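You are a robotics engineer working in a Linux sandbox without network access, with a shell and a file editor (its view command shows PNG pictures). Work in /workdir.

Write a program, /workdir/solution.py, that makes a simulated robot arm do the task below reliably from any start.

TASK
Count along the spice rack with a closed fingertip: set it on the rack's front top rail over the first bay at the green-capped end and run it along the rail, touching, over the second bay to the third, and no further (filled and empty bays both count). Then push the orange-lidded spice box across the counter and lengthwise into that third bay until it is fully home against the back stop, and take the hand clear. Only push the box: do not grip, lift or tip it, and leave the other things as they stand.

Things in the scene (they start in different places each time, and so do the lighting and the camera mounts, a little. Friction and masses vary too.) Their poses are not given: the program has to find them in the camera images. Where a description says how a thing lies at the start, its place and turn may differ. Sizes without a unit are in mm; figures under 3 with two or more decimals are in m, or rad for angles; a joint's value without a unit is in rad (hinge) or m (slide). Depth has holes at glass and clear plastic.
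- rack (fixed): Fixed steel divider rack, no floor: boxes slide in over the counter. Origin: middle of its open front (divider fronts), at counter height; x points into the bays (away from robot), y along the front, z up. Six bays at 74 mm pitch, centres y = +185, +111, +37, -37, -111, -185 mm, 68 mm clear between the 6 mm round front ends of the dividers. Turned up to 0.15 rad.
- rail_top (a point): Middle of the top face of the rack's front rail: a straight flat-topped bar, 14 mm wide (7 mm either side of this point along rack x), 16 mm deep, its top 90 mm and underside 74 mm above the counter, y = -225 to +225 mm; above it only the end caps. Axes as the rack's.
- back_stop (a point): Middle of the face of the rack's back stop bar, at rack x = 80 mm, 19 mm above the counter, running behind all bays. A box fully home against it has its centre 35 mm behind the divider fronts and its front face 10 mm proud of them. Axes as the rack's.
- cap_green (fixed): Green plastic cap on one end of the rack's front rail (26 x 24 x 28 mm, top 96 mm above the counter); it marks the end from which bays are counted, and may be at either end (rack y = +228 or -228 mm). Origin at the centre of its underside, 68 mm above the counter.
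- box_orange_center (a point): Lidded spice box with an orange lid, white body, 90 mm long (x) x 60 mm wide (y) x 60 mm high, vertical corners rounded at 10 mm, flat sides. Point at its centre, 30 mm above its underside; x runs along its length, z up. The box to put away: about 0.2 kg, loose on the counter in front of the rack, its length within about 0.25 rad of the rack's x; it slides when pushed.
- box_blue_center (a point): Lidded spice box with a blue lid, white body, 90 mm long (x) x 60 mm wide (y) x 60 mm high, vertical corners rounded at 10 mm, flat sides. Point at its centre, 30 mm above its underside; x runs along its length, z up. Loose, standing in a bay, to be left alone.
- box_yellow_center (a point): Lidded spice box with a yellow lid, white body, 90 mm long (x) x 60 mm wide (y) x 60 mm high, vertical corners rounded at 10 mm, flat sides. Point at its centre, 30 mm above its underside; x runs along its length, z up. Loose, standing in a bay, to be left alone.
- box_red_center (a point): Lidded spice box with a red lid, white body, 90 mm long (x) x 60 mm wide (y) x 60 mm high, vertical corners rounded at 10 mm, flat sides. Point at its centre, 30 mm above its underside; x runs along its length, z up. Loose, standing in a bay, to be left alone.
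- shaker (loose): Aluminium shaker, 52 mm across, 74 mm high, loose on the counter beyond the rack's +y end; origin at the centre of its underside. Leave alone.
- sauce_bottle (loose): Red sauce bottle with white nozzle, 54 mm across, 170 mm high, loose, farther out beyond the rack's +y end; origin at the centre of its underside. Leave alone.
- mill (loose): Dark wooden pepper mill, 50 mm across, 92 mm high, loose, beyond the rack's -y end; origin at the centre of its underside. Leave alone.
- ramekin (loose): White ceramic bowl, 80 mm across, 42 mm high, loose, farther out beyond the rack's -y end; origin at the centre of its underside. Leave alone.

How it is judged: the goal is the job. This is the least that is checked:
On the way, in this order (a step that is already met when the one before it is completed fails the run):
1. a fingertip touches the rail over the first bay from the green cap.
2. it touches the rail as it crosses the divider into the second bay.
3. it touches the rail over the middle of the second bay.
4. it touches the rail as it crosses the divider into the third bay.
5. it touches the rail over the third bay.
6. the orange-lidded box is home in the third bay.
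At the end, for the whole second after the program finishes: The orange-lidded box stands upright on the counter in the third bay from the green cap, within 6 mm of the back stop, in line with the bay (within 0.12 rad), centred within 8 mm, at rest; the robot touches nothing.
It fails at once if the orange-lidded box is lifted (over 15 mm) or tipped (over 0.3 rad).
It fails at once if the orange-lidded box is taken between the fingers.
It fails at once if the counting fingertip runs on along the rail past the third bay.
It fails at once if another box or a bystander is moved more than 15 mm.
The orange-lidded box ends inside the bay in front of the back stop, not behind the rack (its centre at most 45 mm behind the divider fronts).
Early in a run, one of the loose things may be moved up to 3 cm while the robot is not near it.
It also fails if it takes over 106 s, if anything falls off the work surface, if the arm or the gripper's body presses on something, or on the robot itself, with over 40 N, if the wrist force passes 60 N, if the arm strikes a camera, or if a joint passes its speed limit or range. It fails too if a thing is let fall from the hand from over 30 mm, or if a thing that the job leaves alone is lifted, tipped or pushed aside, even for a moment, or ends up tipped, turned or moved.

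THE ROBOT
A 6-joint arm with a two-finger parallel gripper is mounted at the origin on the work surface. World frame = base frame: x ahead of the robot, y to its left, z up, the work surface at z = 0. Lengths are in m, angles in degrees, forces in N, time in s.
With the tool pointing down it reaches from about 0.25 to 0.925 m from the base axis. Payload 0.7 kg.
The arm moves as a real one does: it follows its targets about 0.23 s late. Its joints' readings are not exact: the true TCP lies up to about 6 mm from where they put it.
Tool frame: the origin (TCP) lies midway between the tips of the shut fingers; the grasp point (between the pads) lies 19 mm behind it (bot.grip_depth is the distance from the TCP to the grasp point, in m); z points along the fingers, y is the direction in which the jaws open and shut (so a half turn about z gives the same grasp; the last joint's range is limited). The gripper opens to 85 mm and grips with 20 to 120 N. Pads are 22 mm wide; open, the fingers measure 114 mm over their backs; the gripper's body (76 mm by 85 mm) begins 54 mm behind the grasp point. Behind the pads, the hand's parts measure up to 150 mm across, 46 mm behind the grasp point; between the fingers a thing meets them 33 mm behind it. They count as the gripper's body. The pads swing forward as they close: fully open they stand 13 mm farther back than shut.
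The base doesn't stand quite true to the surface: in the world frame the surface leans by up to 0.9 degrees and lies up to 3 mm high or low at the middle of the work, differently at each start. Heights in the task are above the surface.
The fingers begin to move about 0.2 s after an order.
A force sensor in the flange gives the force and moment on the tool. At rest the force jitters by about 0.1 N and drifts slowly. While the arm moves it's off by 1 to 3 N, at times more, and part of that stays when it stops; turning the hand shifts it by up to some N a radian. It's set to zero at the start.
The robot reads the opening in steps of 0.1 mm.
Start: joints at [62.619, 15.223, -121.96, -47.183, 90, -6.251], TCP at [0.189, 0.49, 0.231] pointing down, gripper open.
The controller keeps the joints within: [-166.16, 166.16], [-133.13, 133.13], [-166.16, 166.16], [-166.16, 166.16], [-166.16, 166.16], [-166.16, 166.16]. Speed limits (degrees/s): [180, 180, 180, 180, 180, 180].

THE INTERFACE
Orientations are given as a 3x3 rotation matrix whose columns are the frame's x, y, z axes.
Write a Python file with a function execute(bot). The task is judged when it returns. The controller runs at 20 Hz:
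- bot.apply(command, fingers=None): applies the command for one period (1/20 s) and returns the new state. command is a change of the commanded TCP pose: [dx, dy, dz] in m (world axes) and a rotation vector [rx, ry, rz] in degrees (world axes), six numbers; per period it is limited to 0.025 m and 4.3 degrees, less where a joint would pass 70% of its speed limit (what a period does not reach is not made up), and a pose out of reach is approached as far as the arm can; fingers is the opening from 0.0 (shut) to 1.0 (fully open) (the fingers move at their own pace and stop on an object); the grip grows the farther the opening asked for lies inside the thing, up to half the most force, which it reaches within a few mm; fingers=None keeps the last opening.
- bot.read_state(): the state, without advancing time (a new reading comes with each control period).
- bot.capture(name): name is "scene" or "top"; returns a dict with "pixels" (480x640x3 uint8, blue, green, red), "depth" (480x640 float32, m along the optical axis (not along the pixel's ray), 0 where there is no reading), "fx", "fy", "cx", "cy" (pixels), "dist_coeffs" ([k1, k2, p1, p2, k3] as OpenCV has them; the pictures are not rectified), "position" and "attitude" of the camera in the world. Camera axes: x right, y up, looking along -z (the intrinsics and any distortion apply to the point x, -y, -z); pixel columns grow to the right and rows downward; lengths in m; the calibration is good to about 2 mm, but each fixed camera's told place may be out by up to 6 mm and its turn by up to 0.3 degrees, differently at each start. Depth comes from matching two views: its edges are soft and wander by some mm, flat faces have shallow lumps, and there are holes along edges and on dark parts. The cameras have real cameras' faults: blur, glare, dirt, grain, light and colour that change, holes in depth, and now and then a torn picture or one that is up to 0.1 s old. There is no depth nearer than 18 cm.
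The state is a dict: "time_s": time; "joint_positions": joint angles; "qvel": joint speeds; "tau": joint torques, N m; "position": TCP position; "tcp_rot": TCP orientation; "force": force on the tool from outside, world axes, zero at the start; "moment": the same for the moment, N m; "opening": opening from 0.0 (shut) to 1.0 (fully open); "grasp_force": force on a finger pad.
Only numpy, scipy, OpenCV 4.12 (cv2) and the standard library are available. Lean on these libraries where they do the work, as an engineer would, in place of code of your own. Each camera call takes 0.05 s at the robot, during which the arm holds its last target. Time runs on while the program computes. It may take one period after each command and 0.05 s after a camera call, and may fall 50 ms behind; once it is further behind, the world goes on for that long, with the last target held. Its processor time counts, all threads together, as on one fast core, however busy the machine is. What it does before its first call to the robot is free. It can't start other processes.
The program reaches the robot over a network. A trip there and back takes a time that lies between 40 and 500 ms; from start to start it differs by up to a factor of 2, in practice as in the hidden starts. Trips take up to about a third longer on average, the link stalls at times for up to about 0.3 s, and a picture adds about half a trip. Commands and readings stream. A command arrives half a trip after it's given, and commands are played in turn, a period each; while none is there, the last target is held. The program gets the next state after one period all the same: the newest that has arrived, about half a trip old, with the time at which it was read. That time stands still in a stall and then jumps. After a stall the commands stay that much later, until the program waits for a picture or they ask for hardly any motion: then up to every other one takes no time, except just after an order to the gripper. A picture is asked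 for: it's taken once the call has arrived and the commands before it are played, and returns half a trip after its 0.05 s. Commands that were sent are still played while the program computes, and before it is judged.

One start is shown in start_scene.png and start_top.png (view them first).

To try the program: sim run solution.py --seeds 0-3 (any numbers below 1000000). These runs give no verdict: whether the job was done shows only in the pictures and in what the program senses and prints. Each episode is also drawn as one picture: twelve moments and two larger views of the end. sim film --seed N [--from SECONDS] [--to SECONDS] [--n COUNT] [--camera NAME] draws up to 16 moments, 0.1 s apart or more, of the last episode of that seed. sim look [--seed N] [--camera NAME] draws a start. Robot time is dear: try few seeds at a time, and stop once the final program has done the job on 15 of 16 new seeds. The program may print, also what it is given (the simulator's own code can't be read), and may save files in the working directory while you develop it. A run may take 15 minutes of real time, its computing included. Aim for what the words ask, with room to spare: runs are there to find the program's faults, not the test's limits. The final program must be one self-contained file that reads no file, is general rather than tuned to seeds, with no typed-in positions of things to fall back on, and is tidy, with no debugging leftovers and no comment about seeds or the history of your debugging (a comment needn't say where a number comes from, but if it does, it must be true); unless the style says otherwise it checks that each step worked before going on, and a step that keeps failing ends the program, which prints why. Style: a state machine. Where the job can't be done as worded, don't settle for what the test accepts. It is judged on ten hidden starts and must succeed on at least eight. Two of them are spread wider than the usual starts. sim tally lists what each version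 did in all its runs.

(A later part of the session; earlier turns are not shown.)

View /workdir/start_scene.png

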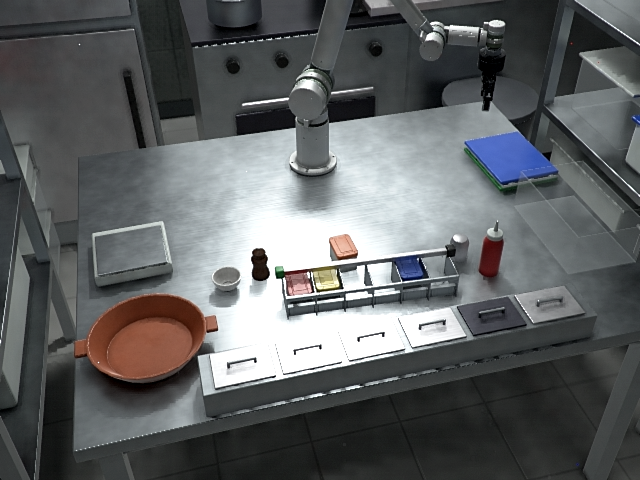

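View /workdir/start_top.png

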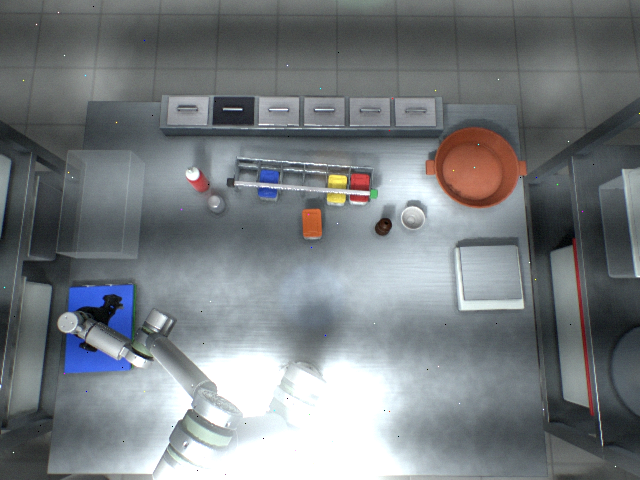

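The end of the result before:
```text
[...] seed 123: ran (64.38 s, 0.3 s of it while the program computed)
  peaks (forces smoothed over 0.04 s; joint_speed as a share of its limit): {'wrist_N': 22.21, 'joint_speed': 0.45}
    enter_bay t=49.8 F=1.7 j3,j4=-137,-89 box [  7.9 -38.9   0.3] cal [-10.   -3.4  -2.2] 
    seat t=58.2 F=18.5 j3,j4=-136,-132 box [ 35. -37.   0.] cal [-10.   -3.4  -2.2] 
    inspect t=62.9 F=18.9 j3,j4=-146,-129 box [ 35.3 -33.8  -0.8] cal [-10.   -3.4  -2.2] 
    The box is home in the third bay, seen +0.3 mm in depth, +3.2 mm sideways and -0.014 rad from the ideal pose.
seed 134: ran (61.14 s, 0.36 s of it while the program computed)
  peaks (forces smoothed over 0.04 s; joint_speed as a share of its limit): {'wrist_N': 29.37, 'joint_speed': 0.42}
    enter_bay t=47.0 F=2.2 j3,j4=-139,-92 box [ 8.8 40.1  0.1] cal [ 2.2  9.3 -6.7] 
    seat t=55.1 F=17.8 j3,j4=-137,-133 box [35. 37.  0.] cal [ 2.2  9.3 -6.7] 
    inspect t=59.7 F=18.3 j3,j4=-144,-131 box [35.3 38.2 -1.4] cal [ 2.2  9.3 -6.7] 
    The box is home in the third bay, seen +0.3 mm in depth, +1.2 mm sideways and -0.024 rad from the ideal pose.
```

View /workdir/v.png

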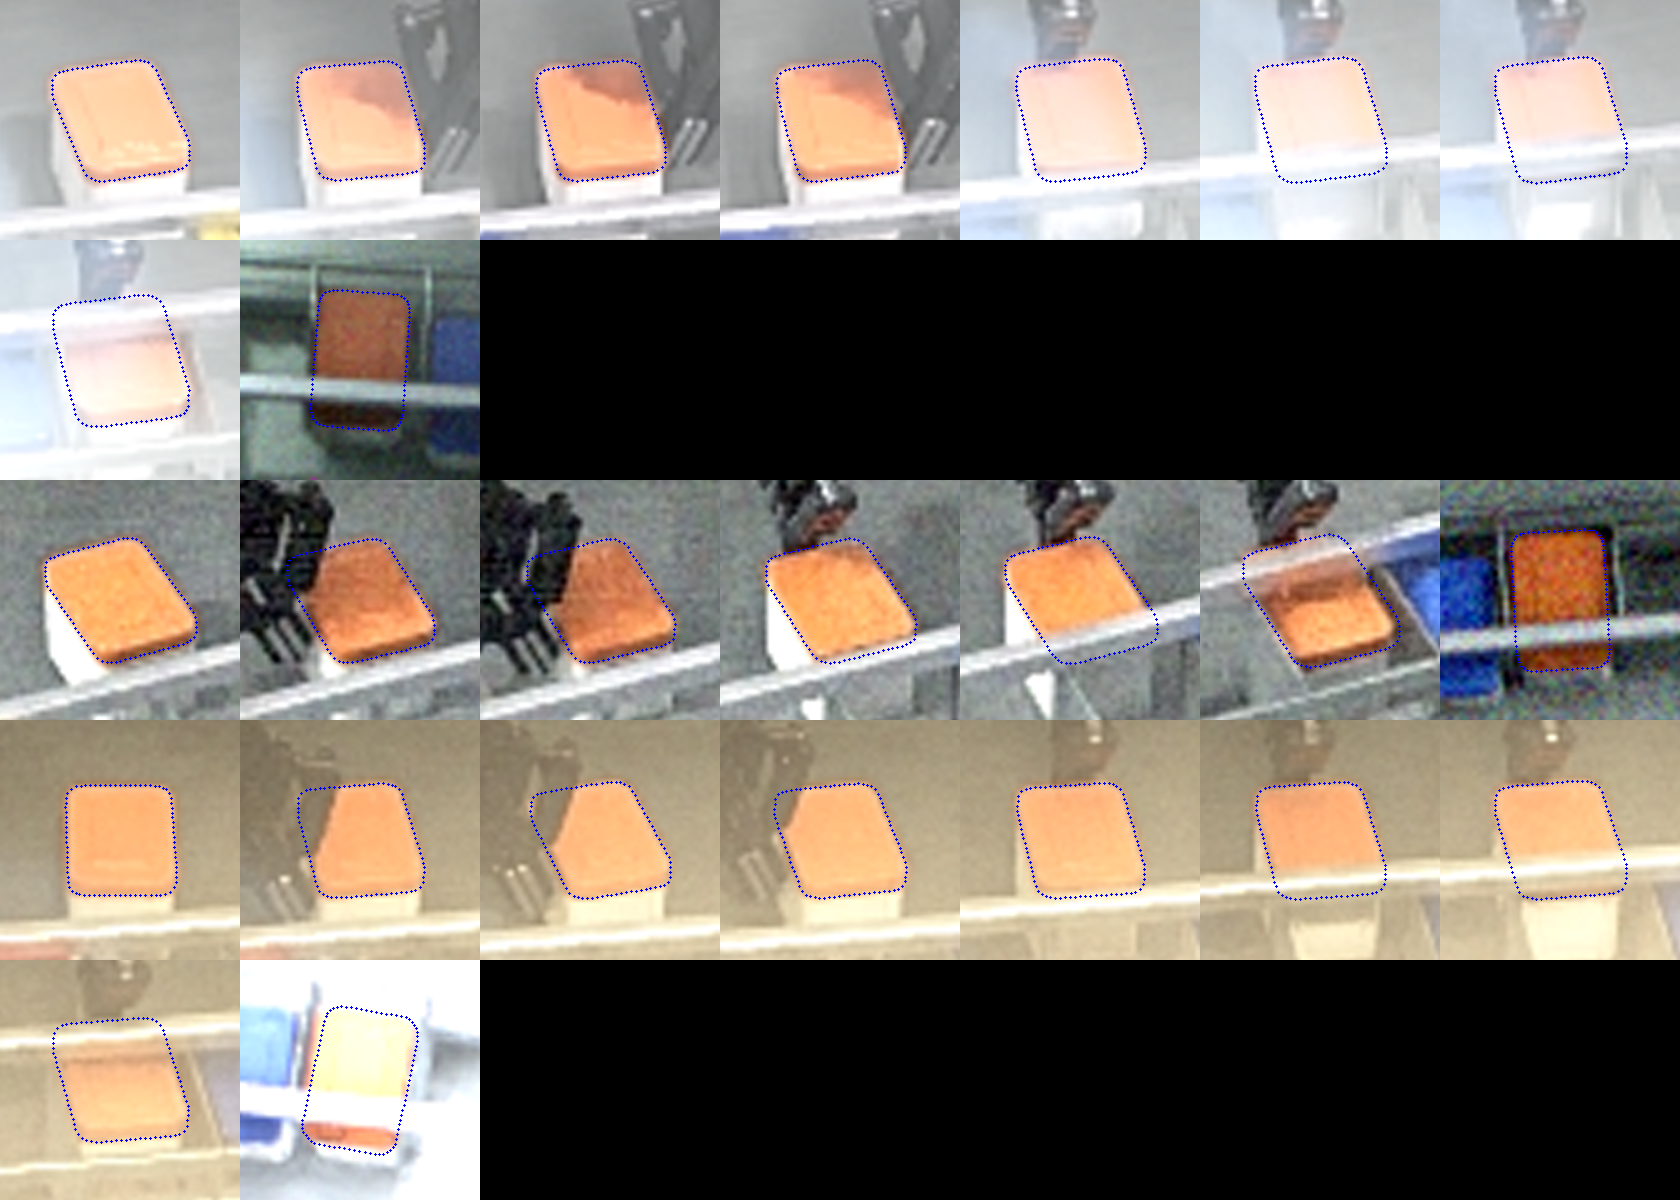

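```bash
cd /workdir && cat solution.py
```

```bash
cd /workdir && md5sum solution.py && sim run solution.py --seeds 6000-6007 2>&1 | tail -80
```

```text
"""Count three bays along the spice rack's rail, then push the orange-lidded box home into the third.

The top camera measures the rack and the box while the arm is parked. The scene camera, registered
to it on the box's lid, follows the box between push strokes. The box is pushed with the flat back
of one shut finger: first on a long side until it is in line with the bay, then on its end.

Lengths are in m and angles in rad. A box pose is (x, y, yaw) in the rack's frame.
"""
from collections import Counter
from enum import Enum, auto
from functools import partial
from itertools import product
from typing import NamedTuple

import cv2
import numpy as np
from scipy import ndimage
from scipy.optimize import least_squares
from scipy.spatial.transform import Rotation

# Rack and box.
FIRST_BAY_Y = 0.185
THIRD_BAY_Y = 0.037
RAIL_X = 0.007
RAIL_TOP = 0.090
RAIL_BOTTOM = 0.074
CAP_Y = 0.228
CAP_HALF = np.array([0.013, 0.012])
CAP_HEIGHTS = (0.068, 0.096)
CAP_MIDDLE = np.mean(CAP_HEIGHTS)
BOX_HALF = np.array([0.045, 0.030])
BOX_CORNER = 0.010
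BOX_TOP = 0.060
LID_HEIGHTS = (0.050, BOX_TOP)
HOME_X = 0.035
BEFORE_RACK = ((-0.13, 0.0, 0.0), (0.08, 0.21, 0.6))  # a pose in front of the rack, and how far to search round it

# Hand. The shut hand's profile is its half width along the jaws against the distance behind the tip.
PROFILE_WIDTH = np.array([0.0075, 0.012, 0.015, 0.020, 0.031, 0.063])
PROFILE_DEPTH = np.array([0.0, 0.008, 0.028, 0.040, 0.047, 0.086])
FINGER_HALF = 0.009
LINK_HALF = 0.016

# Arm, with link lengths fitted to its joint and TCP readings.
SHOULDER = np.array([0.0, 0.0, 0.255])
UPPER_ARM = 0.461
FOREARM = 0.344
WRIST_LINK = 0.167
WRIST_SIDESTEP = 0.057
WRIST_TO_TIP = 0.216
SHOULDER_PLAY = np.radians(0.55)  # how far the shoulder's target must turn back before friction lets go
WRIST_EASY_RADIUS = 0.37  # nearer the base than this, the elbow folds close to its limit
WRIST_MIN_RADIUS = 0.335

# Motion.
PERIOD = 0.05
DEADLINE = 98.0
TRAVEL_HEIGHT = 0.22
HOP_HEIGHT = 0.085
SERVO_SHORTFALL = 0.001  # joint friction stops the hand about this far short of its target
BUMP_FORCE = 15.0
WRIST_ERROR = 3.0  # N the wrist sensor may be off while the arm moves
WRIST_ERROR_PER_TURN = 10.0  # N it may shift for each rad the hand turns

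# Counting.
RAIL_LEAN = np.radians(25)
TCP_ON_RAIL = RAIL_TOP + PROFILE_WIDTH[0] * np.sin(RAIL_LEAN)
RAIL_HEIGHT_DOUBT = 0.011
RAIL_FORCE = 11.0
RAIL_FORCE_LIMIT = 48.0
RAIL_SPEED = 0.019
RAIL_GAIN = 7e-6  # m per period for each N of force error

# Pushing.
STAND_OFFS = (0.022, 0.017, 0.012)  # gaps to the box while the hand comes down; the smaller are for tight spots
LANE = (-0.122, -0.102)  # the box is kept between these distances from the rack while it goes sideways
LEAN_LIMIT_Y = 0.12  # farther out, a leaning hand would hang over the things at the rack's ends
SHELVED_FRONT_X = -0.025  # the boxes in the bays may stick out this far
GATE_X = -0.056  # the box's nose is about to meet the dividers
RAIL_MARGIN = 0.014  # between the rail and the hand's links, until the hand leans back
STEER_GAIN = 0.002  # finger offset = gain * yaw / stroke
TURN_RATE = 8.0  # rad the box can be turned per m pushed
SEAT_FORCE = 4.0
FULL_LEAN_RADIUS = 0.53  # in a bay nearer the base than this, the full lean would use up the wrist's range

MAX_FAILURES = 3


class StepFailed(Exception):
    """A step did not have the effect it should have had."""


# ---------------------------------------------------------------- geometry

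def turn(angle):
    """Planar rotation matrix."""
    c, s = np.cos(angle), np.sin(angle)
    return np.array([[c, -s], [s, c]])


class Frame:
    """A frame on the counter, with z along the counter's normal."""

    def __init__(self, origin, axes):
        self.origin, self.axes = np.array(origin, float), axes

    def world(self, points):
        return self.origin + np.asarray(points) @ self.axes.T

    def local(self, points):
        return (np.asarray(points) - self.origin) @ self.axes

    def moved(self, x=0.0, y=0.0, yaw=0.0, z=0.0):
        return Frame(self.world([x, y, z]), self.axes @ Rotation.from_rotvec([0, 0, yaw]).as_matrix())


def prism(half, corner, heights):
    """Vertices of an upright prism over a rounded rectangle."""
    arcs = []
    for quarter, signs in enumerate([(1, 1), (-1, 1), (-1, -1), (1, -1)]):
        angles = (quarter + np.linspace(0, 1, 4)) * np.pi / 2
        arcs.append((half - corner) * signs + corner * np.c_[np.cos(angles), np.sin(angles)])
    return np.array([(x, y, z) for z in heights for x, y in np.vstack(arcs)])


LID = prism(BOX_HALF, BOX_CORNER, LID_HEIGHTS)
CAP = prism(CAP_HALF, 0.002, CAP_HEIGHTS)


def hand_axes(rack, heading, lean):
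    """Tool orientation with a finger's back facing the heading and the hand leaning away from it."""
    upright = np.array([[0, 1, 0], [1, 0, 0], [0, 0, -1.0]])
    axes = rack.axes @ Rotation.from_euler("ZY", [heading, -lean]).as_matrix() @ upright
    # Of the two equivalent half turns, take the one that keeps the last joint well inside its range.
    return axes if axes[:, 0] @ (rack.axes @ [1, 1, 0]) > 0 else axes * [-1, -1, 1]


class Posture(NamedTuple):
    """How the hand is held for a push: its lean away from the box, the TCP's height and the gap it starts at."""

    lean: float
    height: float
    stand_off: float = STAND_OFFS[0]

    def reach(self, below=BOX_TOP):
        """How far ahead of the TCP the hand sticks out below a height; by default, where it meets the box."""
        depth = np.linspace(0, PROFILE_DEPTH[-1], 87)
        ahead, up = turn(self.lean) @ [np.interp(depth, PROFILE_DEPTH, PROFILE_WIDTH), depth]
        return ahead[self.height + up <= below].max()


UPRIGHT = Posture(0.0, 0.035)
HALF_LEAN = Posture(np.radians(15), 0.042)
FULL_LEAN = Posture(np.radians(25), 0.024)


def shoulder_joint(point, axes):
    """The shoulder joint's angle for a tool pose, and its axis; turning about that lowers the hand."""
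    wrist = point - WRIST_TO_TIP * axes[:, 2] - SHOULDER
    bearing = np.arctan2(wrist[1], wrist[0]) - np.arcsin(WRIST_SIDESTEP / np.hypot(*wrist[:2]))
    outward, axis, up = Rotation.from_rotvec([0, 0, bearing]).as_matrix().T
    link = np.cross(axes[:, 2], axis)
    forearm_end = wrist - WRIST_LINK * link / np.linalg.norm(link)
    r, z = forearm_end @ outward, forearm_end @ up
    span = np.hypot(r, z)
    return np.arctan2(r, z) - np.arccos((UPPER_ARM ** 2 + span ** 2 - FOREARM ** 2) / (2 * UPPER_ARM * span)), axis


# ---------------------------------------------------------------- vision

class View:
    """The median of a few pictures from one camera, and that camera's geometry."""

    def __init__(self, *shots):
        shot = shots[0]
        pixels = np.median([s["pixels"] for s in shots], axis=0) if len(shots) > 1 else shot["pixels"]
        self.blue, self.green, self.red = cv2.split(pixels.astype(np.float32))
        self.warmth = (self.red - self.blue) * np.sqrt(200 / (self.red + 20))
        self.depths = np.array([s["depth"] for s in shots])
        self.matrix = np.array([[shot["fx"], 0, shot["cx"]], [0, shot["fy"], shot["cy"]], [0, 0, 1.0]])
        self.distortion = np.asarray(shot["dist_coeffs"], float)
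        self.position = np.asarray(shot["position"], float)
        self.axes = np.asarray(shot["attitude"], float) * [1, -1, -1]

    def project(self, points):
        seen = (np.reshape(points, (-1, 3)) - self.position) @ self.axes
        pixels = cv2.projectPoints(seen, np.zeros(3), np.zeros(3), self.matrix, self.distortion)[0]
        return pixels.reshape(*np.shape(points)[:-1], 2)

    def rays(self, pixels):
        flat = cv2.undistortPoints(np.reshape(pixels, (-1, 1, 2)).astype(float), self.matrix, self.distortion)
        return np.c_[flat[:, 0], np.ones(len(flat))] @ self.axes.T

    def at_height(self, pixel, frame, height):
        """Where a pixel's ray crosses a height above the counter, as xy in the frame."""
        eye, ray = frame.local(self.position), self.rays(pixel)[0] @ frame.axes
        return eye[:2] + ray[:2] * (height - eye[2]) / ray[2]

    def cloud(self):
        """World point of every pixel, NaN where there is no depth."""
        count = (self.depths > 0).sum(axis=0)
        depth = np.where(count > 0, self.depths.sum(axis=0) / np.maximum(count, 1), np.nan)
        rows, cols = np.indices(depth.shape)
        return self.position + self.rays(np.dstack([cols, rows])).reshape(*depth.shape, 3) * depth[..., None]


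def sample(image, pixels):
    return ndimage.map_coordinates(image, [pixels[..., 1], pixels[..., 0]], order=1, mode="nearest")


def find_counter(view):
    """The counter's frame, and every pixel's world point.

    The depth's scale is less certain than the counter's height, so it is set to put the middle of
    the work at z = 0.
    """
    cloud = view.cloud()
    middle = np.array([0.55, 0.0, 0.0])
    near = cloud[::4, ::4].reshape(-1, 3) - middle
    near = near[(abs(near) < [0.3, 0.45, 0.04]).all(axis=1)]
    if len(near) < 300:
        raise StepFailed("the counter is not in view")
    terms = np.c_[near[:, :2], np.ones(len(near))]
    slope_x, slope_y, level = least_squares(lambda w: terms @ w - near[:, 2], np.zeros(3),
                                            loss="cauchy", f_scale=0.004).x
    counter = Frame(middle, Rotation.from_rotvec([slope_y, -slope_x, 0.0]).as_matrix())
    return counter, view.position + (cloud - view.position) * view.position[2] / (view.position[2] - level)


def silhouette(view, frame, solid):
    """Points along a convex solid's silhouette, a pixel apart, and their outward directions in the picture."""
    pixels = view.project(frame.world(solid))
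    hull = cv2.convexHull(pixels.astype(np.float32), returnPoints=False)[:, 0]
    points, normals = [], []
    for a, b in zip(hull, np.roll(hull, -1)):
        edge = pixels[b] - pixels[a]
        length = np.linalg.norm(edge)
        count = round(length)
        for index in range(count):
            points.append(solid[a] + (index + 0.5) / count * (solid[b] - solid[a]))
            normals.append(np.array([edge[1], -edge[0]]) / length)
    return np.array(points), np.array(normals)


def fit_solid(view, score, frame, solid, pose, hidden=None):
    """Fits a solid's (x, y, yaw) to the edges where the score image falls off.

    Returns the pose and the share of the visible silhouette that lies on such an edge.
    """
    start = np.array(pose)
    for reach in (3.0, 2.0, 2.0):
        points, normals = silhouette(view, frame.moved(*pose), solid)
        placed = frame.moved(*pose).world(points)
        pixels = view.project(placed)
        steps = np.arange(-reach - 1, reach + 1.01, 0.25)
        profiles = sample(score, pixels[:, None] + normals[:, None] * steps[:, None])
        falls = -ndimage.gaussian_filter1d(profiles, 2.5, axis=1, order=1, mode="nearest")[:, 4:-4]
        strength = falls.max(axis=1)
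        weights = np.clip(falls - 0.6 * strength[:, None], 0, None) + 1e-9
        edges = pixels + normals * (weights @ steps[4:-4] / weights.sum(axis=1))[:, None]
        visible = np.ones(len(points), bool) if hidden is None else ~hidden(placed)
        keep = visible & (strength > max(0.2 * np.percentile(strength, 75), 0.5))
        # A shadow's edge on the solid falls off too, but not down to the level of the surroundings.
        ground, top = np.percentile(profiles[:, -1], 30), np.percentile(profiles[:, 0], 70)
        keep &= profiles[:, -1] < ground + 0.4 * (top - ground)
        if keep.sum() < 10:
            return pose, 0.0

        def misfit(guess):
            """Edge distances, less a common swell that stands for blur and glare and is kept small.

            A weak pull to the starting pose holds any direction that the visible edges leave free.
            """
            model, swell = view.project(frame.moved(*guess[:3]).world(points[keep])), guess[3]
            distances = ((model - edges[keep]) * normals[keep]).sum(axis=1) + swell
            return np.r_[distances, np.full(8, swell), (guess[:3] - start) / [0.01, 0.01, 0.3]]

        fit = least_squares(misfit, [*pose, 0.0], x_scale=[0.001, 0.001, 0.03, 0.3],
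                            loss="cauchy", f_scale=0.5, xtol=1e-4, ftol=1e-4)
        pose = fit.x[:3]
    return pose, (abs(fit.fun[:keep.sum()]) < 0.8).sum() / visible.sum()


def trace_rail(view, counter, height, cap):
    """The rail that best fits the height image from a cap: its score, the rack's yaw and the cap's end."""
    yaws = np.arange(-0.4, 0.4, 0.005)
    along = np.linspace(0.02, 2 * CAP_Y, 60)
    found = []
    for end in (1, -1):
        xy = cap - end * np.c_[-np.sin(yaws), np.cos(yaws)][:, None] * along[:, None]
        pixels = view.project(counter.world(np.dstack([xy, np.full(xy.shape[:2], CAP_MIDDLE)])))
        scores = np.exp(-((sample(height, pixels) - RAIL_TOP) / 0.02) ** 2).mean(axis=1)
        scores = ndimage.gaussian_filter1d(scores, 2)
        found.append((scores.max(), yaws[scores.argmax()], end))
    return max(found)


def find_rack(view, counter, cloud):
    """The rack's frame, from the rail and its end caps, and the sign of rack y at the green one."""
    height = cv2.dilate(np.nan_to_num(counter.local(cloud)[..., 2]).astype(np.float32), np.ones((3, 3)))
    greenness = view.green - np.maximum(view.red, view.blue)
    smooth = cv2.GaussianBlur(greenness, (0, 0), 2.5)
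    peaks = (smooth == ndimage.maximum_filter(smooth, 15)) & (smooth > np.median(smooth) + 8)
    rows, cols = np.nonzero(peaks & (abs(height - RAIL_TOP) < 0.03))
    for index in np.argsort(-smooth[rows, cols])[:5]:
        green_cap = view.at_height([cols[index], rows[index]], counter, CAP_MIDDLE)
        score, yaw, end = trace_rail(view, counter, height, green_cap)
        if score > 0.65:
            break
    else:
        raise StepFailed("no rail with a green cap is in view")
    green_cap, green_match = fit_solid(view, greenness, counter, CAP, [*green_cap, yaw])
    darkness = -np.sqrt(200 * np.max([view.blue, view.green, view.red], axis=0))
    far_end = green_cap[:2] - turn(yaw) @ [0, 2 * end * CAP_Y]
    black_cap, black_match = fit_solid(view, darkness, counter, CAP, [*far_end, yaw])
    span = end * (green_cap - black_cap)[:2]
    if min(green_match, black_match) > 0.5 and abs(np.linalg.norm(span) - 2 * CAP_Y) < 0.007:
        rail = counter.moved(*(green_cap + black_cap)[:2] / 2, np.arctan2(-span[0], span[1]))
    elif green_match > 0.5:
        rail = counter.moved(*green_cap[:2], yaw).moved(y=-end * CAP_Y)
    elif black_match > 0.5:
        rail = counter.moved(*black_cap[:2], yaw).moved(y=end * CAP_Y)
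    else:
        raise StepFailed("the rail's end caps are not clear in the picture")
    return rail.moved(-RAIL_X), end


def behind_rail(view, rack, points):
    """Which world points the rail hides from the camera."""
    points = rack.local(points)
    sight = rack.local(view.position) - points
    x = points[..., :1] + sight[..., :1] * ([RAIL_TOP, RAIL_BOTTOM] - points[..., 2:]) / sight[..., 2:]
< truncated lines 333-587 >
...RAIL_X, self.end * FIRST_BAY_Y]
        up = self.rack.axes[:, 2]
        self.lift(RAIL_TOP + 0.04)
        over = self.rack.world([*spot, self.rack.local(self.arm.point)[2]])
        self.arm.glide(over, hand_axes(self.rack, self.end * np.pi / 2, RAIL_LEAN), speed=0.4)
        doubt = 0.005 if self.failures[State.RUN_RAIL] else RAIL_HEIGHT_DOUBT
        self.arm.glide(self.rack.world([*spot, TCP_ON_RAIL + doubt]), speed=0.2)
        self.force_zero = self.arm.rest_force()
        if self.arm.state["opening"] > 0.03:
            raise StepFailed("the fingers did not shut")
        if not self.arm.creep(-up, 2 * doubt + 0.004, 0.003, self.force_zero, 1.5):
            self.rack = self.rack.moved(0.014 * (-2) ** self.failures[State.TOUCH_RAIL])
            raise StepFailed("the fingertip missed the rail")
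        self.rack = self.rack.moved(z=self.rack.local(self.arm.state["position"])[2] - TCP_ON_RAIL)
        return State.RUN_RAIL

    def run_rail(self):
        """Draws the fingertip along the rail to the middle of the third bay, pressing evenly."""
        up, way = self.rack.axes[:, 2], -self.end * self.rack.axes[:, 1]
        wanted = RAIL_FORCE + 3.0 * self.failures[State.RUN_RAIL]
        point, axes = self.arm.point, self.arm.axes
        shoulder = ShoulderPlay(point, axes)
        left, speed, lightest = FIRST_BAY_Y - THIRD_BAY_Y, 0.0, np.inf
        while left > 0:
            self.arm.check_time()
            if not self.arm.fresh:
                self.arm.hold(PERIOD)
                continue
            force = self.arm.state["force"] - self.force_zero
            if np.linalg.norm(force) > RAIL_FORCE_LIMIT:
                self.arm.give_way(force)
                raise StepFailed("the fingertip caught on the rail")
            if self.rack.local(self.arm.state["position"])[2] < TCP_ON_RAIL - 0.003:
                # The rail's edge pushes a slipping fingertip away from the rail's middle.
                self.arm.give_way(force)
                self.rack = self.rack.moved(-0.012 * np.sign(force @ self.rack.axes[:, 0]))
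                raise StepFailed("the fingertip slipped off the rail")
            pressing = self.arm.finger_force()
            if speed > 0 or pressing > 0.8 * wanted:
                lightest = min(lightest, pressing)
                # A light touch slows the slide, which gives the force loop time.
                speed = min(speed + 0.002, RAIL_SPEED * np.clip(pressing / 6.0, 0.2, 1.0), np.sqrt(0.06 * left))
            length = min(speed * PERIOD, left)
            left -= length
            point = point + way * length + up * (pressing - wanted) * RAIL_GAIN
            self.arm.step(*shoulder.command(point, axes))
        self.arm.hold(0.5)
        if min(lightest, self.arm.finger_force()) < 0.3:
            raise StepFailed("the fingertip lost the rail")
        _, y, z = self.rack.local(self.arm.state["position"])
        if abs(y - self.bay_y) > 0.02:
            raise StepFailed("the fingertip did not arrive over the third bay")
        self.rack = self.rack.moved(z=z - TCP_ON_RAIL)
        print(f"Counted to the third bay, pressing on the rail with at least {lightest:.1f} N.")
        return State.LOCATE_BOX

    def locate_box(self):
        """Looks again from over the box, as the loose things may have been moved meanwhile."""
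        self.lift(RAIL_TOP + 0.03)
        self.arm.glide(self.rack.world([np.mean(LANE), self.bay_y, 0.15]), hand_axes(self.rack, np.pi / 2, 0.0))
        self.track(self.box, (0.045, 0.045, 0.4))
        _, cloud = find_counter(View(self.bot.capture("top")))
        self.bystanders = np.vstack([self.bystanders, find_bystanders(self.rack_seen["top"], cloud)])
        return State.LINE_UP

    def line_up(self):
        """Pushes the box sideways until it stands square in front of the bay."""
        for _ in range(16):
            x, y, yaw = self.box
            if abs(y - self.bay_y) < 0.0025 and abs(yaw) < 0.07:
                return State.APPROACH_BAY
            # Turning the box takes distance: if too little is left, go half of it past and come back.
            turning = max(abs(yaw) - 0.04, 0.0) / TURN_RATE
            sign = np.sign(self.heading or self.bay_y - y) or 1.0
            for sign in (sign, -sign):
                ahead = sign * (self.bay_y - y)
                length = max(ahead, (ahead + turning) / 2)
                if length > 0.001:
                    break
            length = min(length, 0.025 if abs(yaw) > 0.06 else 0.04)
            drift = np.clip((np.clip(x, *LANE) - x) / max(ahead, 0.05), -0.2, 0.2)
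            self.stroke(sign * np.pi / 2, length, -sign * drift)
        raise StepFailed("the box did not come into line with the bay")

    def approach_bay(self):
        """Pushes the box on its end up to the dividers, checking that its nose stays on the bay."""
        for _ in range(10):
            x, y, yaw = self.box
            if abs(y + BOX_HALF[0] * yaw - self.bay_y) > 0.0065 or abs(yaw) > 0.14:
                raise StepFailed("the box strayed from the bay's line")
            if x > GATE_X - 0.004 and self.heading == 0.0 and self.touching:
                return State.ENTER_BAY
            length = np.clip(GATE_X - x, 0.003, 0.022)
            self.stroke(0.0, length, np.clip((self.bay_y - y) / max(length, 0.015), -0.12, 0.12))
        raise StepFailed("the box did not reach the bay")

    def enter_bay(self):
        """Pushes the box in between the dividers, slowly enough to stop if it jams."""
        self.set_finger(0.0, self.posture, self.contact_point(0.0, 0.0, self.posture))
        zero = self.arm.rest_force()
        tcp_x = -RAIL_MARGIN - self.posture.reach(below=RAIL_TOP)
        path = self.rack.world([tcp_x, self.bay_y, self.posture.height]) - self.arm.point
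        length = np.linalg.norm(path)
        if self.arm.creep(path / length, length, 0.010, zero, SEAT_FORCE):
            raise StepFailed("the box jammed between the dividers")
        self.box = np.array([tcp_x + self.posture.reach() + BOX_HALF[0], self.bay_y, 0.0])
        self.track(self.box, (0.008, 0.008, 0.15))
        return State.SEAT

    def seat(self):
        """Leans the hand back, clear of the rail, and pushes until the back stop resists."""
        radius = np.hypot(*self.rack.world([0.0, self.bay_y, 0.0])[:2])
        posture = FULL_LEAN if radius > FULL_LEAN_RADIUS else HALF_LEAN
        behind = BOX_HALF[0] + posture.reach()
        self.set_finger(0.0, posture, self.contact_point(0.0, self.steering(0.0, 0.02, 0.0)[0], posture))
        zero = self.arm.rest_force()
        x, y, z = self.rack.local(self.arm.point)
        self.arm.glide(self.rack.world([max(HOME_X - 0.014 - behind, x), y, z]), speed=0.025)
        if not self.arm.creep(self.rack.axes[:, 0], 0.032, 0.0045, zero, SEAT_FORCE):
            raise StepFailed("the back stop was not felt")
        if self.rack.local(self.arm.state["position"])[0] + behind < HOME_X - 0.012:
            raise StepFailed("the box stopped short of the back stop")
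        self.box, self.seated = np.array([HOME_X, self.bay_y, 0.0]), True
        return State.INSPECT

    def inspect(self):
        """Takes the hand clear, measures the box from above and decides what is left to do."""
        self.lift(TRAVEL_HEIGHT)
        self.arm.glide(*self.parking, speed=0.45)
        in_bay = self.box[0] > GATE_X - 0.01
        region = ((-0.02, self.bay_y, 0.0), (0.06, 0.02, 0.3)) if in_bay else BEFORE_RACK
        self.box = find_box(self.arm.look("top"), self.rack_seen["top"], *region)
        x, y, yaw = self.box
        if not self.seated:
            return State.SEAT if x > -BOX_HALF[0] + 0.015 else State.LINE_UP
        # The stop is felt more exactly than it is seen; the picture confirms it to within its own error.
        if abs(x - HOME_X) > 0.006 or abs(y - self.bay_y) > 0.007 or abs(yaw) > 0.11:
            self.seated = False
            raise StepFailed("the box is not seen standing square against the back stop")
        return State.DONE

    # Moves shared by the states.

    def lift(self, height):
        """Backs the finger off the box, if it is at it, and raises it to at least a height."""
        point = self.rack.local(self.arm.point)
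        if self.heading is not None:
            by_rail = self.heading == 0.0 and point[0] > -0.07
            point[:2] -= turn(self.heading)[:, 0] * (0.035 if by_rail else 0.005)
            self.heading, self.touching = None, False
            self.arm.glide(self.rack.world(point), speed=0.12)
        if point[2] < height:
            self.arm.glide(self.rack.world([*point[:2], height]), speed=0.22)

    def set_finger(self, heading, posture, contact):
        """Brings the finger to just short of a contact point (rack frame) without dragging on the box."""
        way = np.array([*turn(heading)[:, 0], 0.0])
        axes = hand_axes(self.rack, heading, posture.lean)
        if heading != self.heading:
            self.lift(HOP_HEIGHT)
            start = contact - posture.stand_off * way
            self.arm.glide(self.rack.world([*start[:2], self.rack.local(self.arm.point)[2]]), axes)
            self.heading = heading
            self.arm.glide(self.rack.world(start), speed=0.12)
        else:
            back = 0.004 + 0.02 * abs(posture.lean - self.posture.lean)
            self.arm.glide(self.arm.point - self.rack.axes @ way * back, speed=0.06)
            self.arm.glide(self.rack.world(contact - back * way), axes, speed=0.06)
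        self.posture = posture

    def contact_point(self, heading, offset, posture):
        """Where the TCP is (rack frame) when the finger meets the box, offset to the left of its centre."""
        depth, yaw = BOX_HALF[1 if heading else 0], self.box[2]
        face = (depth + offset * np.sin(yaw) + FINGER_HALF * abs(np.sin(yaw))) / np.cos(yaw)
        xy = self.box[:2] + turn(heading) @ [-face - posture.reach(), offset]
        return np.array([*xy, posture.height])

    def room(self, heading, offset, posture):
        """The hand's least distance, in a sideways push, from the bystanders, the rack and its reach limit."""
        point = self.contact_point(heading, offset, posture)
        apart = self.bystanders - point
        ahead = apart[:, 1] * np.sign(heading) + posture.stand_off
        across, behind = turn(-posture.lean) @ [ahead, apart[:, 2] + 0.005]
        width = np.interp(behind, PROFILE_DEPTH, PROFILE_WIDTH)
        bystanders = np.maximum(abs(apart[:, 0]) - LINK_HALF, abs(across) - width).min(initial=1.0)
        wrist = self.rack.world(point) - WRIST_TO_TIP * hand_axes(self.rack, heading, posture.lean)[:, 2]
        return min(bystanders, SHELVED_FRONT_X - LINK_HALF - point[0], np.hypot(*wrist[:2]) - WRIST_MIN_RADIUS)

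    def steering(self, heading, length, drift):
        """The finger's offset along the face that turns the box square over a stroke, and the most it may be."""
        depth, half = BOX_HALF[::-1] if heading else BOX_HALF
        limit = half - BOX_CORNER - FINGER_HALF - 0.002
        return np.clip(STEER_GAIN * self.box[2] / max(length, 0.012) - drift * depth, -limit, limit), limit

    def choose_posture(self, heading, length, drift):
        """The finger's offset along the box's face, and the hand's posture.

        Beside the box the hand leans away, out of the camera's sight line, if there is room; behind
        it, it leans forward as far as it takes to keep the wrist away from the base.
        """
        wanted, limit = self.steering(heading, length, drift)
        point = self.contact_point(heading, wanted, UPRIGHT)
        if not heading:
            backing = UPRIGHT.stand_off if heading != self.heading else 0.008
            lacking = WRIST_EASY_RADIUS + backing - np.hypot(*self.rack.world(point)[:2])
            return wanted, UPRIGHT._replace(lean=-np.arcsin(np.clip(lacking / WRIST_TO_TIP, 0.0, 0.35)))
        if abs(point[1]) < LEAN_LIMIT_Y and self.room(heading, wanted, FULL_LEAN) > 0.015:
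            return wanted, FULL_LEAN
        options = []
        for offset, gap in product(np.r_[wanted, np.linspace(-limit, limit, 9)], STAND_OFFS):
            room = self.room(heading, offset, UPRIGHT._replace(stand_off=gap))
            options.append((min(room, 0.012) + 0.5 * gap - 0.2 * abs(offset - wanted), room, offset, gap))
        _, room, offset, gap = max(options)
        if room < -0.002:
            raise StepFailed("there is no room for the hand beside the box")
        return offset, UPRIGHT._replace(stand_off=gap)

    def stroke(self, heading, length, drift):
        """Pushes the box a length along a heading, drifting left by a share of that, and looks at the result."""
        self.arm.check_time()
        way, left = turn(heading).T
        offset, posture = self.choose_posture(heading, length, drift)
        held_offset = (self.rack.local(self.arm.point) - self.box)[:2] @ left
        if heading == self.heading and not self.touching:
            length = max(length, 0.005)
        elif heading != self.heading and abs(heading) not in self.felt_headings:
            length = max(length - 0.004, 0.0)  # the face may be nearer than the cameras say
        same_lean = abs(posture.lean - self.posture.lean) < 0.02
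        if heading == self.heading and same_lean and abs(offset - held_offset) < 0.004:
            offset = held_offset
        else:
            self.set_finger(heading, posture, self.contact_point(heading, offset, posture))
        before, shove = self.box, np.array([*(length + SERVO_SHORTFALL) * (way + drift * left), 0.0])
        self.arm.glide(self.rack.world(self.contact_point(heading, offset, self.posture) + shove), speed=0.045)
        try:
            self.track(before + shove, (0.01, 0.018, 0.25) if heading else (0.018, 0.01, 0.25), least_match=0.6)
        except StepFailed:
            self.lift(0.14)
            self.track(before + shove, (0.03, 0.03, 0.4))
            return

        # The finger is at the box's face or short of it, which shows where the rack is for the arm.
        if self.arm.finger_force() > 0.1 or (self.box - before)[:2] @ way > 0.0025:
            self.touching = True
            self.felt_headings.add(abs(heading))
        point = self.rack.local(self.arm.point)
        offset = (point - self.box)[:2] @ left
        excess = (point - self.contact_point(heading, offset, self.posture))[:2] @ way - SERVO_SHORTFALL
        if self.touching or excess > 0:
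            self.rack = self.rack.moved(*excess * way)

    def track(self, expected, reach, least_match=0.45):
        """Measures the box with the scene camera, with one more picture if the first is spoilt."""
        try:
            self.box = find_box(self.arm.look("scene"), self.rack_seen["scene"], expected, reach, least_match)
        except StepFailed:
            self.box = find_box(self.arm.look("scene"), self.rack_seen["scene"], expected, reach, least_match)


def execute(bot):
    Job(bot).run()
```

```text
dc64cecaa5b4891f0e3af420ad9cab46  solution.py
seed 6000: ran (62.09 s, 0.29 s of it while the program computed)
  peaks (forces smoothed over 0.04 s; joint_speed as a share of its limit): {'wrist_N': 25.97, 'joint_speed': 0.45}
  printed:
    Counted to the third bay, pressing on the rail with at least 4.5 N.
    The box is home in the third bay, seen +0.7 mm in depth, -0.8 mm sideways and -0.013 rad from the ideal pose.
seed 6001: ran (63.12 s, 0.23 s of it while the program computed)
  peaks (forces smoothed over 0.04 s; joint_speed as a share of its limit): {'wrist_N': 23.08, 'joint_speed': 0.37}
  printed:
    Counted to the third bay, pressing on the rail with at least 6.0 N.
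    The box is home in the third bay, seen +1.4 mm in depth, +1.3 mm sideways and -0.001 rad from the ideal pose.
seed 6002: ran (65.98 s, 0.23 s of it while the program computed)
  peaks (forces smoothed over 0.04 s; joint_speed as a share of its limit): {'wrist_N': 19.36, 'joint_speed': 0.47}
  printed:
    Counted to the third bay, pressing on the rail with at least 4.4 N.
    The box is home in the third bay, seen +0.3 mm in depth, +0.7 mm sideways and -0.015 rad from the ideal pose.
seed 6003: ran (61.1 s, 0.27 s of it while the program computed)
  peaks (forces smoothed over 0.04 s; joint_speed as a share of its limit): {'wrist_N': 20.64, 'joint_speed': 0.43}
  printed:
    Counted to the third bay, pressing on the rail with at least 6.4 N.
    The box is home in the third bay, seen +0.5 mm in depth, -0.7 mm sideways and -0.008 rad from the ideal pose.
seed 6004: ran (72.64 s, 0.28 s of it while the program computed)
  peaks (forces smoothed over 0.04 s; joint_speed as a share of its limit): {'wrist_N': 23.24, 'joint_speed': 0.45}
  printed:
    Counted to the third bay, pressing on the rail with at least 5.1 N.
    The box is home in the third bay, seen +1.1 mm in depth, +2.3 mm sideways and -0.006 rad from the ideal pose.
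seed 6005: ran (63.68 s, 0.26 s of it while the program computed)
  peaks (forces smoothed over 0.04 s; joint_speed as a share of its limit): {'wrist_N': 21.58, 'joint_speed': 0.42}
  printed:
    Counted to the third bay, pressing on the rail with at least 4.8 N.
    The box is home in the third bay, seen +1.2 mm in depth, -0.3 mm sideways and -0.010 rad from the ideal pose.
seed 6006: ran (70.71 s, 0.24 s of it while the program computed)
  peaks (forces smoothed over 0.04 s; joint_speed as a share of its limit): {'wrist_N': 27.34, 'joint_speed': 0.43}
  printed:
    Counted to the third bay, pressing on the rail with at least 10.0 N.
    The box is home in the third bay, seen +1.7 mm in depth, +1.9 mm sideways and -0.010 rad from the ideal pose.
seed 6007: ran (68.77 s, 0.25 s of it while the program computed)
  peaks (forces smoothed over 0.04 s; joint_speed as a share of its limit): {'wrist_N': 24.04, 'joint_speed': 0.45}
  printed:
    Counted to the third bay, pressing on the rail with at least 6.2 N.
    The box is home in the third bay, seen +0.8 mm in depth, +2.3 mm sideways and -0.013 rad from the ideal pose.
seed 6000 drawn, picture: /workdir/pics/film_57_6000.png
seed 6001 drawn, picture: /workdir/pics/film_57_6001.png
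seed 6002 drawn, picture: /workdir/pics/film_57_6002.png
seed 6003 drawn, picture: /workdir/pics/film_57_6003.png
seed 6004 drawn, picture: /workdir/pics/film_57_6004.png
seed 6005 drawn, picture: /workdir/pics/film_57_6005.png
seed 6006 drawn, picture: /workdir/pics/film_57_6006.png
seed 6007 drawn, picture: /workdir/pics/film_57_6007.png
8 run
```

```bash
cd /workdir && sim run solution.py --seeds 6008-6015 2>&1 | tail -80
```

View /workdir/pics/film_57_6004.png

```text
seed 6008: ran (59.65 s, 0.32 s of it while the program computed)
  peaks (forces smoothed over 0.04 s; joint_speed as a share of its limit): {'wrist_N': 24.48, 'joint_speed': 0.39}
  printed:
    Counted to the third bay, pressing on the rail with at least 5.9 N.
    The box is home in the third bay, seen -0.3 mm in depth, +1.8 mm sideways and -0.015 rad from the ideal pose.
seed 6009: ran (60.03 s, 0.24 s of it while the program computed)
  peaks (forces smoothed over 0.04 s; joint_speed as a share of its limit): {'wrist_N': 23.36, 'joint_speed': 0.44}
  printed:
    Counted to the third bay, pressing on the rail with at least 4.3 N.
    The box is home in the third bay, seen +0.7 mm in depth, +1.3 mm sideways and -0.012 rad from the ideal pose.
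seed 6010: ran (62.74 s, 0.25 s of it while the program computed)
  peaks (forces smoothed over 0.04 s; joint_speed as a share of its limit): {'wrist_N': 27.24, 'joint_speed': 0.45}
  printed:
    Counted to the third bay, pressing on the rail with at least 4.9 N.
    The box is home in the third bay, seen -0.0 mm in depth, -0.5 mm sideways and -0.014 rad from the ideal pose.
seed 6011: ran (64.99 s, 0.28 s of it while the program computed)
  peaks (forces smoothed over 0.04 s; joint_speed as a share of its limit): {'wrist_N': 30.43, 'joint_speed': 0.44}
  printed:
    Counted to the third bay, pressing on the rail with at least 5.6 N.
    The box is home in the third bay, seen -0.1 mm in depth, -2.5 mm sideways and +0.008 rad from the ideal pose.
seed 6012: ran (62.13 s, 0.25 s of it while the program computed)
  peaks (forces smoothed over 0.04 s; joint_speed as a share of its limit): {'wrist_N': 20.07, 'joint_speed': 0.47}
  printed:
    Counted to the third bay, pressing on the rail with at least 4.7 N.
    The box is home in the third bay, seen +1.7 mm in depth, +1.8 mm sideways and +0.000 rad from the ideal pose.
seed 6013: ran (64.85 s, 0.23 s of it while the program computed)
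  peaks (forces smoothed over 0.04 s; joint_speed as a share of its limit): {'wrist_N': 24.39, 'joint_speed': 0.37}
  printed:
    Counted to the third bay, pressing on the rail with at least 4.9 N.
    The box is home in the third bay, seen -2.2 mm in depth, -1.7 mm sideways and -0.058 rad from the ideal pose.
seed 6014: ran (63.28 s, 0.22 s of it while the program computed)
  peaks (forces smoothed over 0.04 s; joint_speed as a share of its limit): {'wrist_N': 19.82, 'joint_speed': 0.34}
  printed:
    Counted to the third bay, pressing on the rail with at least 5.9 N.
    The box is home in the third bay, seen +2.6 mm in depth, -3.7 mm sideways and -0.009 rad from the ideal pose.
seed 6015: ran (68.63 s, 0.28 s of it while the program computed)
  peaks (forces smoothed over 0.04 s; joint_speed as a share of its limit): {'wrist_N': 28.83, 'joint_speed': 0.44}
  printed:
    Counted to the third bay, pressing on the rail with at least 4.6 N.
    The box is home in the third bay, seen -0.3 mm in depth, -2.9 mm sideways and -0.007 rad from the ideal pose.
seed 6008 drawn, picture: /workdir/pics/film_65_6008.png
seed 6009 drawn, picture: /workdir/pics/film_65_6009.png
seed 6010 drawn, picture: /workdir/pics/film_65_6010.png
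seed 6011 drawn, picture: /workdir/pics/film_65_6011.png
seed 6012 drawn, picture: /workdir/pics/film_65_6012.png
seed 6013 drawn, picture: /workdir/pics/film_65_6013.png
seed 6014 drawn, picture: /workdir/pics/film_65_6014.png
seed 6015 drawn, picture: /workdir/pics/film_65_6015.png
8 run
```

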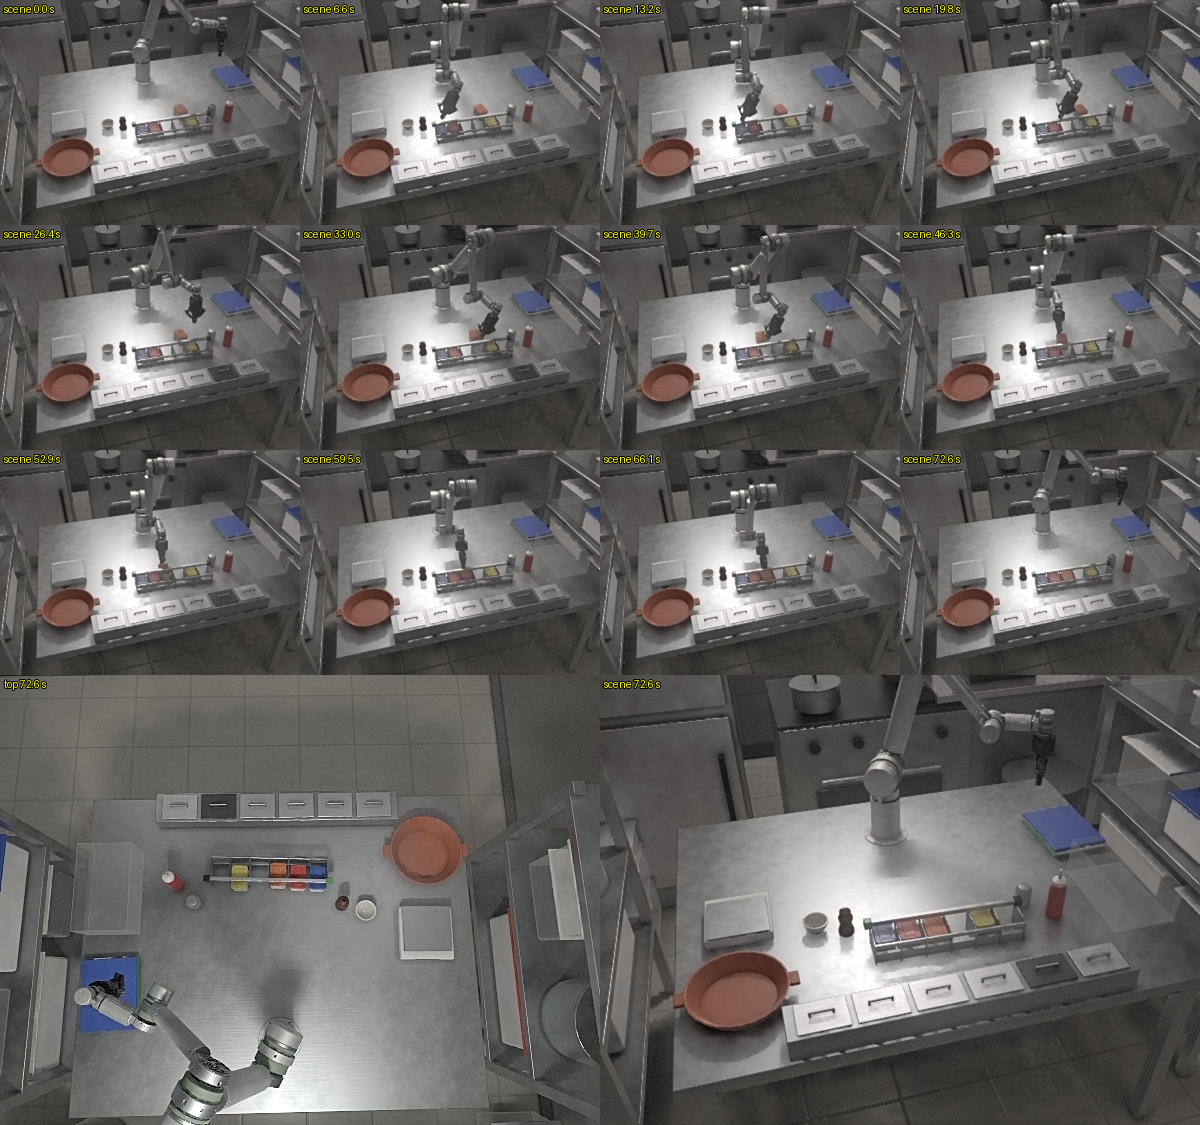

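```bash
cd /workdir && python3 -c "
import cv2,glob,numpy as np
t=[]
for s in range(6000,6016):
    im=cv2.imread(sorted(glob.glob(f'pics/film_*_{s}.png'))[-1])
    c=cv2.resize(im[675+135:675+295,150:430],None,fx=1.6,fy=1.6,interpolation=cv2.INTER_CUBIC)
    cv2.putText(c,str(s),(4,16),0,0.6,(0,255,255),2); t.append(c)
cv2.imwrite('ends.png',np.vstack([np.hstack(t[i:i+4]) for i in range(0,16,4)]))
"; sim tally; md5sum solution.py; grep -nE "open\(|seed|pickle|import " solution.py
```

View /workdir/ends.png

```text
versions 1-6: 18 runs
version 7, cap.py: 4 runs, on seeds 105,122-123,134; peak wrist force 0 N, highest fall 0 mm, largest shift of a thing to be left alone 0 mm
version 8, dev.py: 4 runs, on seeds 1,114,127,134; peak wrist force 35 N, highest fall 0 mm, largest shift of a thing to be left alone 0 mm
version 9, dev.py: 4 runs, on seeds 109,116,127,134; peak wrist force 30 N, highest fall 0 mm, largest shift of a thing to be left alone 0 mm
version 10, devA.py: 2 runs, on seeds 100,113; peak wrist force 62 N, highest fall 0 mm, largest shift of a thing to be left alone 0 mm
version 11, devB.py: 1 runs, on seeds 117; peak wrist force 20 N, highest fall 0 mm, largest shift of a thing to be left alone 0 mm
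version 12, devC.py: 1 runs, on seeds 119; peak wrist force 22 N, highest fall 0 mm, largest shift of a thing to be left alone 0 mm
version 13, devA.py: 1 runs, on seeds 113; peak wrist force 22 N, highest fall 0 mm, largest shift of a thing to be left alone 0 mm
version 14, solution.py: 8 runs, on seeds 5000-5007; peak wrist force 62 N, highest fall 0 mm, largest shift of a thing to be left alone 0 mm
version 15, dev.py: 1 runs, on seeds 5000; peak wrist force 20 N, highest fall 0 mm, largest shift of a thing to be left alone 0 mm
version 16, dev.py: 2 runs, on seeds 127,5000; peak wrist force 30 N, highest fall 0 mm, largest shift of a thing to be left alone 0 mm
version 17, dev.py: 3 runs, on seeds 123,134,5000; peak wrist force 29 N, highest fall 0 mm, largest shift of a thing to be left alone 0 mm
version 18, solution.py as it stands: 16 runs, on seeds 6000-6015; peak wrist force 30 N, highest fall 0 mm, largest shift of a thing to be left alone 0 mm
dc64cecaa5b4891f0e3af420ad9cab46  solution.py
9:from collections import Counter
10:from enum import Enum, auto
11:from functools import partial
12:from itertools import product
13:from typing import NamedTuple
15:import cv2
16:import numpy as np
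17:from scipy import ndimage
18:from scipy.optimize import least_squares
19:from scipy.spatial.transform import Rotation
```

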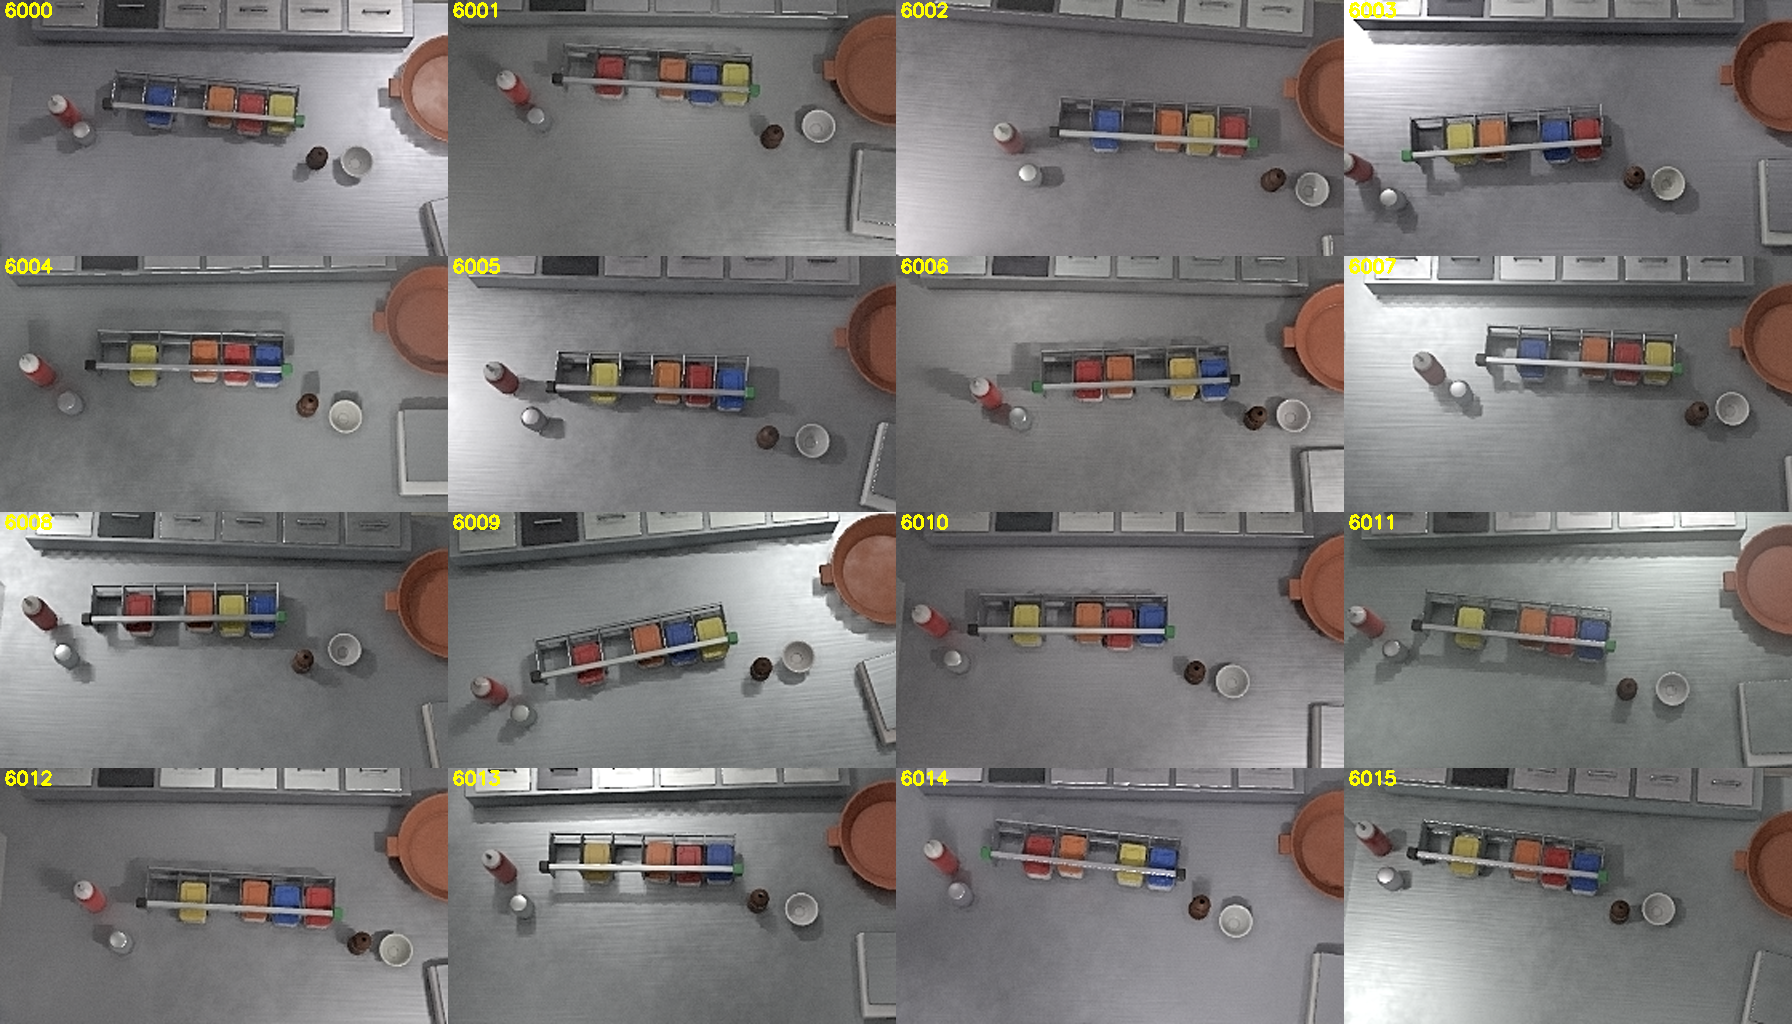

